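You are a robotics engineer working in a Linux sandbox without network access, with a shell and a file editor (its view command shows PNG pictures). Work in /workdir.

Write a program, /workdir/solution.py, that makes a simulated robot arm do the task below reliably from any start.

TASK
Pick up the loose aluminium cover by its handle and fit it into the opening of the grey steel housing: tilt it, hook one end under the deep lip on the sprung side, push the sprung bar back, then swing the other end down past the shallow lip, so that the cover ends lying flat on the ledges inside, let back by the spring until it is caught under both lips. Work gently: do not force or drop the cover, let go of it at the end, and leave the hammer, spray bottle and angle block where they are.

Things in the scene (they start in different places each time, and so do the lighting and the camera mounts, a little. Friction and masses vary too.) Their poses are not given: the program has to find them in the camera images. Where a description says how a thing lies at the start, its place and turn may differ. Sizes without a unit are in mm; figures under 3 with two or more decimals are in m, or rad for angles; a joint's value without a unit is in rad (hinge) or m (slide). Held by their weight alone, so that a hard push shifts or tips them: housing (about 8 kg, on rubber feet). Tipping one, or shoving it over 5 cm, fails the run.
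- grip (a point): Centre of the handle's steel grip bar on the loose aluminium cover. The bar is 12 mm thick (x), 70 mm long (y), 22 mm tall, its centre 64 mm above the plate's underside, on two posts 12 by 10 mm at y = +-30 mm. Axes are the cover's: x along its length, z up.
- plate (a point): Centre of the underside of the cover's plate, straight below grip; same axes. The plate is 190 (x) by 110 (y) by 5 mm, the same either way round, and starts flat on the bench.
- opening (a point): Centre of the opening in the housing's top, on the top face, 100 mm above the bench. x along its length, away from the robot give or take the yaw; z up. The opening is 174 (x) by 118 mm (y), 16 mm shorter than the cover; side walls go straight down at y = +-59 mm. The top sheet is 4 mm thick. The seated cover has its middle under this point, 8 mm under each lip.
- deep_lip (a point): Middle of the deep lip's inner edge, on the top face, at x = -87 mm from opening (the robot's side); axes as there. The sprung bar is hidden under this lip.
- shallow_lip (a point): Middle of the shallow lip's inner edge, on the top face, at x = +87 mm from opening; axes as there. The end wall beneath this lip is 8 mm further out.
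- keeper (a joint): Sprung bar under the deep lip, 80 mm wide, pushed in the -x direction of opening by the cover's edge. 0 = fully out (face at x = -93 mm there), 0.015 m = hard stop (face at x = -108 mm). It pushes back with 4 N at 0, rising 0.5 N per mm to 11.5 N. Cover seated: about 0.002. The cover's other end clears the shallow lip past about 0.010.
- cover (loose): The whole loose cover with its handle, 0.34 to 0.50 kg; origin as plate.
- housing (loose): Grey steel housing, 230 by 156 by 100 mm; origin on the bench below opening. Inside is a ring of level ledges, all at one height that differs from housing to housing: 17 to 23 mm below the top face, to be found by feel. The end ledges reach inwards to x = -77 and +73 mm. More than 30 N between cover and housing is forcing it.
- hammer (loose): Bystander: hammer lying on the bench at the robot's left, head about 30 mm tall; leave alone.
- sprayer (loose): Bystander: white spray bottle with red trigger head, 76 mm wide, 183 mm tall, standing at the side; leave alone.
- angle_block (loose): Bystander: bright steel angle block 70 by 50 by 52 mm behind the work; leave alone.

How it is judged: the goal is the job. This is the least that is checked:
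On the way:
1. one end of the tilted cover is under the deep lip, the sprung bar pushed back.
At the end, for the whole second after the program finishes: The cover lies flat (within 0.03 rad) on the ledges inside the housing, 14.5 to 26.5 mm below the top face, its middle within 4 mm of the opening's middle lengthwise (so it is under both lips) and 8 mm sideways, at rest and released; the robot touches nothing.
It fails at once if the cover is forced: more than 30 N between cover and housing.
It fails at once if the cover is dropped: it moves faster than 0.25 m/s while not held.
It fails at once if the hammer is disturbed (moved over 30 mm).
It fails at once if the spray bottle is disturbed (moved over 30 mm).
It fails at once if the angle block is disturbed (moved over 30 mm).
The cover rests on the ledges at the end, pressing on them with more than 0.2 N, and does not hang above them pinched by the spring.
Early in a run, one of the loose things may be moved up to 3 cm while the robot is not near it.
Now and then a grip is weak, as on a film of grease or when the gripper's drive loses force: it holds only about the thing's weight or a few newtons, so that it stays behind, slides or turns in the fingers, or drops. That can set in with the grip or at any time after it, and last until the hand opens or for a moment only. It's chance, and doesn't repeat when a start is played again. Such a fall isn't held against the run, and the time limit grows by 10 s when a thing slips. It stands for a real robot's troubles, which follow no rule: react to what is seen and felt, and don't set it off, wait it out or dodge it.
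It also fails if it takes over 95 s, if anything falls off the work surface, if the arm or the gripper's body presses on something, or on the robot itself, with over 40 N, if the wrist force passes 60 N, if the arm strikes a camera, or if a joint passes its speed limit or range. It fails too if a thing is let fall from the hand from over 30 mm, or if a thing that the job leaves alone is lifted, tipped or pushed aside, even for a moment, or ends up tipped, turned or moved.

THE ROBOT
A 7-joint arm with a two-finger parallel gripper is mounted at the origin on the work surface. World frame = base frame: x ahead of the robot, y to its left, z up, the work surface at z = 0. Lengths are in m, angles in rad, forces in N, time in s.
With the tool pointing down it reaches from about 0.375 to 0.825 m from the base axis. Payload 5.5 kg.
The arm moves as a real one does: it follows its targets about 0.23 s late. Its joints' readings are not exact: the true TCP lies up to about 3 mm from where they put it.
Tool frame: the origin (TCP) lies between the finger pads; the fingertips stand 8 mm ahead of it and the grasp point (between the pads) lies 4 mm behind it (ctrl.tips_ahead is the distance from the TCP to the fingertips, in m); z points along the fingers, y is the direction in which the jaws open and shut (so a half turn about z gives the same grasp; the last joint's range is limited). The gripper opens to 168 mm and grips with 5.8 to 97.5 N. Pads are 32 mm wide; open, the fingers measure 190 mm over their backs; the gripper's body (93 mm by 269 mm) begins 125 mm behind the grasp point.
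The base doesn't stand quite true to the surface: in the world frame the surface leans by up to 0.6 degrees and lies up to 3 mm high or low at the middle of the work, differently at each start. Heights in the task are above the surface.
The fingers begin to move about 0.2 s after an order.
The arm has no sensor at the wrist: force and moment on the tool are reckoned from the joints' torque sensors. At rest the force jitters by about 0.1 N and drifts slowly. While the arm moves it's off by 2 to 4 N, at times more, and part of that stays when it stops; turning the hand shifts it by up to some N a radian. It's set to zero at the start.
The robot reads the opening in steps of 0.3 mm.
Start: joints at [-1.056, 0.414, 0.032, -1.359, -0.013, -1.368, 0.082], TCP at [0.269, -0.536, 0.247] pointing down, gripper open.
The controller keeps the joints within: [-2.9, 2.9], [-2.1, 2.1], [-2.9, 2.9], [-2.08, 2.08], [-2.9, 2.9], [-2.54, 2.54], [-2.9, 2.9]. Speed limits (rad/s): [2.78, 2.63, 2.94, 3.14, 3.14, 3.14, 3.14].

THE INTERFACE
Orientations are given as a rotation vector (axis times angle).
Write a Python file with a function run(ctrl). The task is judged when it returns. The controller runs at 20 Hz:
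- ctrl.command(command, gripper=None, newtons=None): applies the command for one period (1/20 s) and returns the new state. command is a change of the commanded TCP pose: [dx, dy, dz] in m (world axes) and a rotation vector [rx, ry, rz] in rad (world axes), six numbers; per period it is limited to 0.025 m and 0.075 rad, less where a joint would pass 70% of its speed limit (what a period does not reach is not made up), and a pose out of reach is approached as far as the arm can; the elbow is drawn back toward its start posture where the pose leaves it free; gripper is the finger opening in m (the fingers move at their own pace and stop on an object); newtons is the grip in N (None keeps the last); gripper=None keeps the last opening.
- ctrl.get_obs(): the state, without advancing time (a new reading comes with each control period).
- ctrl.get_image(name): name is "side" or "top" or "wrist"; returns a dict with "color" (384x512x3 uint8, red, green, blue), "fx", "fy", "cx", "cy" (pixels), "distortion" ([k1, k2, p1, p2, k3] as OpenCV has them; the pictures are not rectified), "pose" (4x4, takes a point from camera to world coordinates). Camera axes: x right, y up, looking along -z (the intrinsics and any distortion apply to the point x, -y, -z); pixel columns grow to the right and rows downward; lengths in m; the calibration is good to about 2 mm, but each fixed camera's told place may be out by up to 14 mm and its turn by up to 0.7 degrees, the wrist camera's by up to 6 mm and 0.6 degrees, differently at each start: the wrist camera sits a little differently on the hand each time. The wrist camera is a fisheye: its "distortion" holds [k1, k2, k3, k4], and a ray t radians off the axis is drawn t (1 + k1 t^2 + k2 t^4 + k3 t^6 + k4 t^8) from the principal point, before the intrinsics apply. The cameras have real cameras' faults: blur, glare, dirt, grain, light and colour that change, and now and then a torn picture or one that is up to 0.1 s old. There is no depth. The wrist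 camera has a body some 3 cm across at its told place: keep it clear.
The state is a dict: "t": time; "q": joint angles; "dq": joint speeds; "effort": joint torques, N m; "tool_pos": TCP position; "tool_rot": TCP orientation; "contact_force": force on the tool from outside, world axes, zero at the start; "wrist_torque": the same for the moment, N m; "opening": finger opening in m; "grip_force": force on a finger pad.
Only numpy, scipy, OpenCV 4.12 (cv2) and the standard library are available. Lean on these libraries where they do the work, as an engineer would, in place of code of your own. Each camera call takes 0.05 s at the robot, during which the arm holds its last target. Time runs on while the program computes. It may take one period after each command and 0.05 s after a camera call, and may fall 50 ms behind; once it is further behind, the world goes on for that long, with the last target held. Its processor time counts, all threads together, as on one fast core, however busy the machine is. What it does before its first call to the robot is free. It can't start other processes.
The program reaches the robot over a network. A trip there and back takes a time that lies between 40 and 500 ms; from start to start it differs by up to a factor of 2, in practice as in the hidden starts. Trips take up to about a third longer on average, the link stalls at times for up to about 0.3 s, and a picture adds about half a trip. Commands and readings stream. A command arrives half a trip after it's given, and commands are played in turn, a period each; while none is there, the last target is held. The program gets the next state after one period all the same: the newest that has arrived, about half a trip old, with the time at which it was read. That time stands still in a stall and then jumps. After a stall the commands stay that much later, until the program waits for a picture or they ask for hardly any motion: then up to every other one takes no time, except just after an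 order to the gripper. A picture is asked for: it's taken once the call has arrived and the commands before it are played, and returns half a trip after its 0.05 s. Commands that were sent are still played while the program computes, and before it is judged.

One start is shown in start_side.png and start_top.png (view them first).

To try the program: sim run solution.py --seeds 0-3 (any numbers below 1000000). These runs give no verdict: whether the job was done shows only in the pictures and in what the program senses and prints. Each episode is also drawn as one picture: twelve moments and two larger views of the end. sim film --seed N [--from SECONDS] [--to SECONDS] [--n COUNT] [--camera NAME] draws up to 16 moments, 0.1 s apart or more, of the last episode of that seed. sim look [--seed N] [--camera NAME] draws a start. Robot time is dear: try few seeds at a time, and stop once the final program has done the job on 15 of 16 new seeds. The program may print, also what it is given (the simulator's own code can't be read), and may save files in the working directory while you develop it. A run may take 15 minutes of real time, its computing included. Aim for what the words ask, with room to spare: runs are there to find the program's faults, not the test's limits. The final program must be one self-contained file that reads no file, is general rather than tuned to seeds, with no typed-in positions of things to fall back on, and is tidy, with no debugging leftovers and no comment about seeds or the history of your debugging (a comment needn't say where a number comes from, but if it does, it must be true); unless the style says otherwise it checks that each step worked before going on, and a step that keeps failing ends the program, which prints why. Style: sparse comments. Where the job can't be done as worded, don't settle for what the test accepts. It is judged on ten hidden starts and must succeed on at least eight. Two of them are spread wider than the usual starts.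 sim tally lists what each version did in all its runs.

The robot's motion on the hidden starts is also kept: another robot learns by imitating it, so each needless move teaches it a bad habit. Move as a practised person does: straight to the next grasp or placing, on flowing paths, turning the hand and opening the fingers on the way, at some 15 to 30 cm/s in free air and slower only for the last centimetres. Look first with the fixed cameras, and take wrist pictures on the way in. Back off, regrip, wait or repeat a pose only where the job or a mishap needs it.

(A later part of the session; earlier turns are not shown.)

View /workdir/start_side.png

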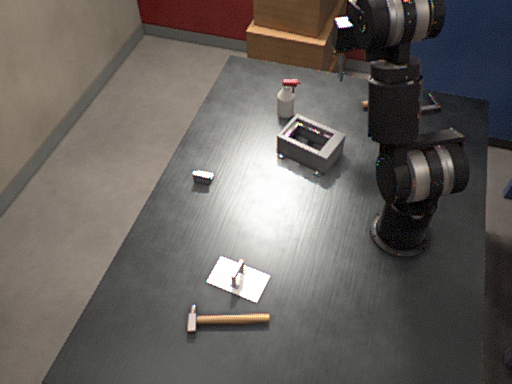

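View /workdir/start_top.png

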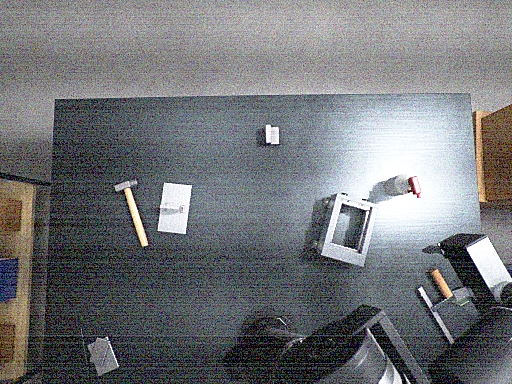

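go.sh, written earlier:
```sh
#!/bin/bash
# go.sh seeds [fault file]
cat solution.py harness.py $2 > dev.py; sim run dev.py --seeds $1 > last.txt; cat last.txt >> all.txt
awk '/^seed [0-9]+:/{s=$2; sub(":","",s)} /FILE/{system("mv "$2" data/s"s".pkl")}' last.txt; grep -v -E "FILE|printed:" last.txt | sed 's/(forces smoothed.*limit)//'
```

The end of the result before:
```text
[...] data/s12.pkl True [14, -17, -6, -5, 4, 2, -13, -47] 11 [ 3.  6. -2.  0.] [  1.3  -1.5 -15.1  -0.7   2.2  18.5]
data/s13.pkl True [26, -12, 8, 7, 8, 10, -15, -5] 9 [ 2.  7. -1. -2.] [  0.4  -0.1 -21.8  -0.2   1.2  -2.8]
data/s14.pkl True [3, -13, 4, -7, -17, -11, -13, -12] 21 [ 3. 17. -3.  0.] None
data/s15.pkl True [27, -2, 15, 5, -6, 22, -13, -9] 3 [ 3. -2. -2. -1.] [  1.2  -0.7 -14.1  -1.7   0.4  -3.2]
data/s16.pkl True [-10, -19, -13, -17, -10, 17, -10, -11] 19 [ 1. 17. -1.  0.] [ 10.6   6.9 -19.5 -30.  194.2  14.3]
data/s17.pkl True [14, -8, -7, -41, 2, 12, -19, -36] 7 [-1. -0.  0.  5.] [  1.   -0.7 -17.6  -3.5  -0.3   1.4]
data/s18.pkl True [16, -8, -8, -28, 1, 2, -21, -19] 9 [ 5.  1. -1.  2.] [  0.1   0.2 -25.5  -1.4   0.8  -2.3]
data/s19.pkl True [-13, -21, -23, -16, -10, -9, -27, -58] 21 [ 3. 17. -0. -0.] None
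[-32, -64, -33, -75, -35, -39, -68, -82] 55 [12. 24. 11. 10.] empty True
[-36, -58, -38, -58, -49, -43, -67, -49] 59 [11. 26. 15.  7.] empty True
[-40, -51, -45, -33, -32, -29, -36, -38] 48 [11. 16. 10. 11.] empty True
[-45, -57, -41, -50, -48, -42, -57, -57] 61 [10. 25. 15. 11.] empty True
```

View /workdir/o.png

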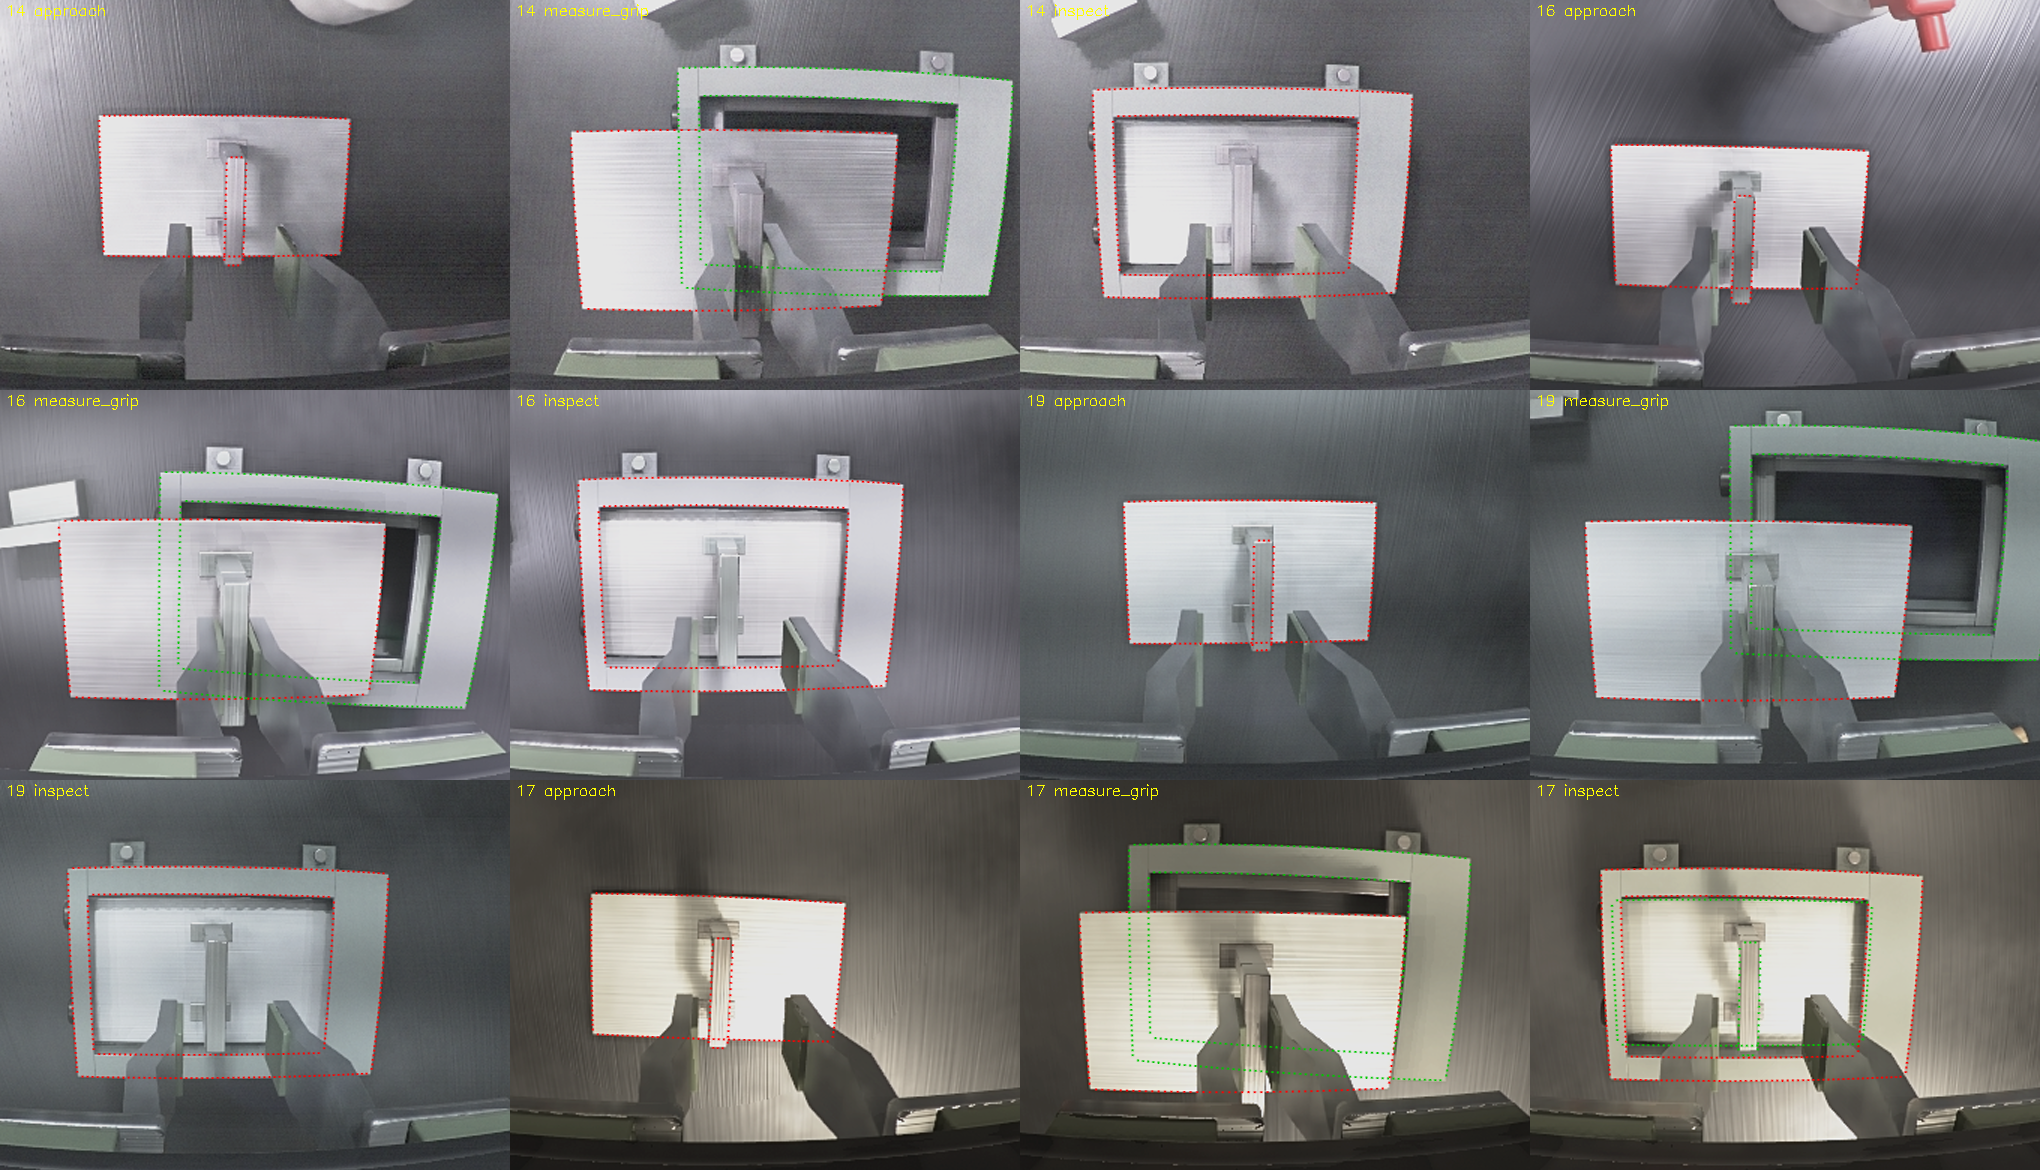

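```bash
cd /workdir; cat > fault.sh <<'E'
#!/bin/bash
# fault.sh seeds kind condition
cat > _f.py <<F
_st=[0]
def _fault(tag,n,kw,j):
    d=norm(j.arm.target[:2,3]-j.housing[:2,3])
    if _st[0]==0 and ($3):
        _st[0]=1; print('  FAULT $2 at %.1f'%j.arm.state['t'])
        return dict(gripper=0.0,newtons=12) if '$2'=='weak' else dict(gripper=0.0135,newtons=60)
    if '$2'=='drop' and 0<_st[0]<6:
        _st[0]+=1
        if _st[0]==6: return dict(gripper=0.0,newtons=60)
    return kw
F
./go.sh $1 _f.py | grep -v -E "drawn|^[0-9]+ run"
E
chmod +x fault.sh
./fault.sh 20 drop "tag=='feel_for_ledge'"; ./fault.sh 21 weak "tag=='feel_for_ledge'"; ./fault.sh 22 drop "tag=='carry' and d<0.24"; ./fault.sh 23 weak "tag=='swing_down'"; ./fault.sh 24 weak "tag=='carry' and n==5";  python3 show.py p 20 21 22 23 24; python3 show.py a 20 21 23 24
```

View /workdir/o.png

View /workdir/p.png

```text
seed 20: ran (28.22 s, 1.19 s of it while the program computed)
  peaks : {'wrist_N': 18.93, 'joint_speed': 0.29}
      8.9 measure_grip held [-0.  -0.9 -2.2 -0.3 -0.5  3.7] H [524.7 178.4  99.7   4.5  -6.5  20.2]
      FAULT drop at 8.9
      9.8 feel_for_ledge edge [-52.5   9.5  23.3] tilt 0.174 load [1.3 0.4 4.1] grip 0 4.4
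    Setback: the cover slipped out of the fingers.
      (find_housing: none)
      11.1 inspect [ 48.2  11.2  -0.2  -9.4  -3.9 -23.2]
      15.1 measure_grip held [-0.   0.1 -3.   1.3  0.5  2.7] H [524.7 178.3  99.9   7.4 -10.3  20.2]
      19.0 feel_for_ledge edge [-80.7  -0.3 -20.5] tilt 0.181 load [0.8 0.1 3.1] grip 60 11.6
      20.6 push_bar edge [-104.8    0.3  -18.2] tilt 0.181 load [10.4 -0.2  2.2] grip 60 11.6
      22.7 swing_down edge [-105.8   -0.8  -17.8] tilt 0.030 load [8.9 0.7 1. ] grip 60 11.6
      25.1 let_go edge [-97.4  -0.3 -22.8] tilt -0.001 load [ 0.3 -0.8  4.3] grip 0 22.4
      (find_cover_at_housing: none)
    The cover is seated by feel; the picture was too poor to confirm it.
      peak {'feel_for_ledge': 5, 'pick_up': 14, 'carry': 27, 'measure_grip': 2, 'push_bar': 11, 'swing_down': 12, 'insert': 10, 'let_go': 14}
seed 21: ran (35.97 s, 1.18 s of it while the program computed)
  peaks : {'wrist_N': 18.93, 'joint_speed': 0.31}
      10.4 measure_grip held [-0.   1.  -2.1 -9.5  3.2  4.3] H [ 568.7 -181.9  101.7    0.     6.1 -242.5]
      FAULT weak at 10.4
      14.3 feel_for_ledge edge [-80.8  -0.3 -20.4] tilt 0.180 load [ 1.  -1.5  4.4] grip 12 11.9
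      16.9 let_go edge [-81.5  -0.5 -24. ] tilt 0.127 load [ 0.2 -1.   5.2] grip 0 21.0
    Setback: the grip is too poor to push the bar back.
      18.4 inspect [  6.4  -1.3  -5.4 -11.2  14.8   0.9]
      22.6 measure_grip held [  0.    1.1 -13.7   0.9  -1.1   5.8] H [ 567.4 -181.7  101.9   -0.7    8.  -241.8]
      26.2 feel_for_ledge edge [-80.3  -0.4 -19. ] tilt 0.181 load [-0.7  0.8  5.1] grip 60 11.6
      28.0 push_bar edge [-104.7   -0.2  -16.4] tilt 0.185 load [ 9.4 -1.   2.2] grip 60 11.9
      30.0 swing_down edge [-105.9    0.8  -16.4] tilt 0.033 load [10.5  0.3  2. ] grip 60 11.9
      32.9 let_go edge [-95.9   1.1 -23.2] tilt 0.004 load [1.  0.3 7.9] grip 0 21.0
      34.4 inspect [  0.4   0.7 -22.5  -1.5  -0.6  -0.2]
    The cover is seated.
      peak {'feel_for_ledge': 6, 'rest_on_lip': 6, 'let_go': 18, 'pick_up': 13, 'carry': 24, 'measure_grip': 2, 'push_bar': 10, 'swing_down': 12, 'insert': 11}
seed 22: ran (28.54 s, 1.17 s of it while the program computed)
  peaks : {'wrist_N': 16.25, 'joint_speed': 0.26}
      FAULT drop at 7.5
    Setback: the cover slipped out of the fingers.
      (find_housing: none)
      (find_cover_at_housing: none)
      10.3 inspect [  20.8 -175.1 -107.3  -10.7    0.1  175.9]
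      15.6 measure_grip held [-0.   3.4 -2.2 -7.   8.2  7.8] H [544.6 264.2  93.8   2.2   4.3  99.3]
      19.3 feel_for_ledge edge [-80.5  -0.3 -19.8] tilt 0.181 load [2.1 1.5 4. ] grip 60 11.6
      20.9 push_bar edge [-104.4   -0.1  -17.6] tilt 0.181 load [11.9 -1.1  1.6] grip 60 11.6
      22.9 swing_down edge [-106.    -0.2  -16.9] tilt 0.032 load [9.6 1.5 0.9] grip 60 11.6
      25.4 let_go edge [-97.4   0.6 -23.7] tilt 0.000 load [0.6 1.8 6.4] grip 0 18.0
      27.0 inspect [ -0.4  -0.1 -24.2  -5.7   0.9  -1.4]
    The cover is seated.
      peak {'feel_for_ledge': 5, 'push_bar': 12, 'swing_down': 14, 'insert': 10, 'let_go': 15}
seed 23: ran (22.76 s, 0.62 s of it while the program computed)
  peaks : {'wrist_N': 15.25, 'joint_speed': 0.27}
      9.6 measure_grip held [-0.   0.6 -2.7 -3.2  1.8 -2.3] H [ 592.  -112.5  106.4    6.9   -1.3 -231.1]
      13.5 feel_for_ledge edge [-80.6  -0.3 -20.2] tilt 0.181 load [1.7 0.9 4.3] grip 60 11.9
      15.2 push_bar edge [-104.4   -0.4  -17.9] tilt 0.183 load [13.   0.1  0.6] grip 60 11.6
      FAULT weak at 15.2
      17.1 swing_down edge [-105.9    0.9  -17.2] tilt 0.034 load [11.6 -1.4  5. ] grip 12 12.5
      19.7 let_go edge [-97.6   1.1 -22.7] tilt 0.001 load [ 1.5 -0.2  4.8] grip 0 25.6
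      21.2 inspect [  0.    0.7 -22.4   1.4   0.1  -5.8]
    The cover is seated.
      peak {'feel_for_ledge': 6, 'push_bar': 13, 'swing_down': 14, 'insert': 14, 'let_go': 16}
seed 24: ran (29.52 s, 0.8 s of it while the program computed)
  peaks : {'wrist_N': 16.76, 'joint_speed': 0.33}
      FAULT weak at 6.2
      8.3 measure_grip held [  0.    1.2  -4.6 -29.7   7.6   0.7] H [536.7 209.1 100.    0.    0.    0. ]
      11.1 let_go edge [ -99.6 -382.7 -109.4] tilt 0.014 load [0.1 1.2 6. ] grip 0 25.6
    Setback: the grip lost its force.
      12.4 inspect [ -10.  -423.5 -104.8   -1.2   -9.7 -406.4]
      17.6 measure_grip held [  0.    0.5  -3.2 -13.1   6.3   3.8] H [535.7 205.6  97.4   6.1  10.    9.9]
      21.0 feel_for_ledge edge [-80.2  -0.3 -18.4] tilt 0.181 load [ 1.1 -0.8  5.1] grip 60 11.6
      22.6 push_bar edge [-104.1   -0.   -16.1] tilt 0.183 load [9.8 1.  1.9] grip 60 11.6
      24.6 swing_down edge [-105.8    0.   -15.7] tilt 0.035 load [9.7 3.7 1.3] grip 60 11.6
      26.4 let_go edge [-97.9   0.  -18.6] tilt -0.003 load [0.9 1.  7.2] grip 0 25.6
      27.9 inspect [ -2.1  -0.4 -18.6  -4.4  -2.7   1.2]
    The cover is seated.
      peak {'put_back': 2, 'let_go': 18, 'pick_up': 8, 'carry': 11, 'measure_grip': 2, 'feel_for_ledge': 6, 'push_bar': 10, 'swing_down': 12, 'insert': 11}
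```

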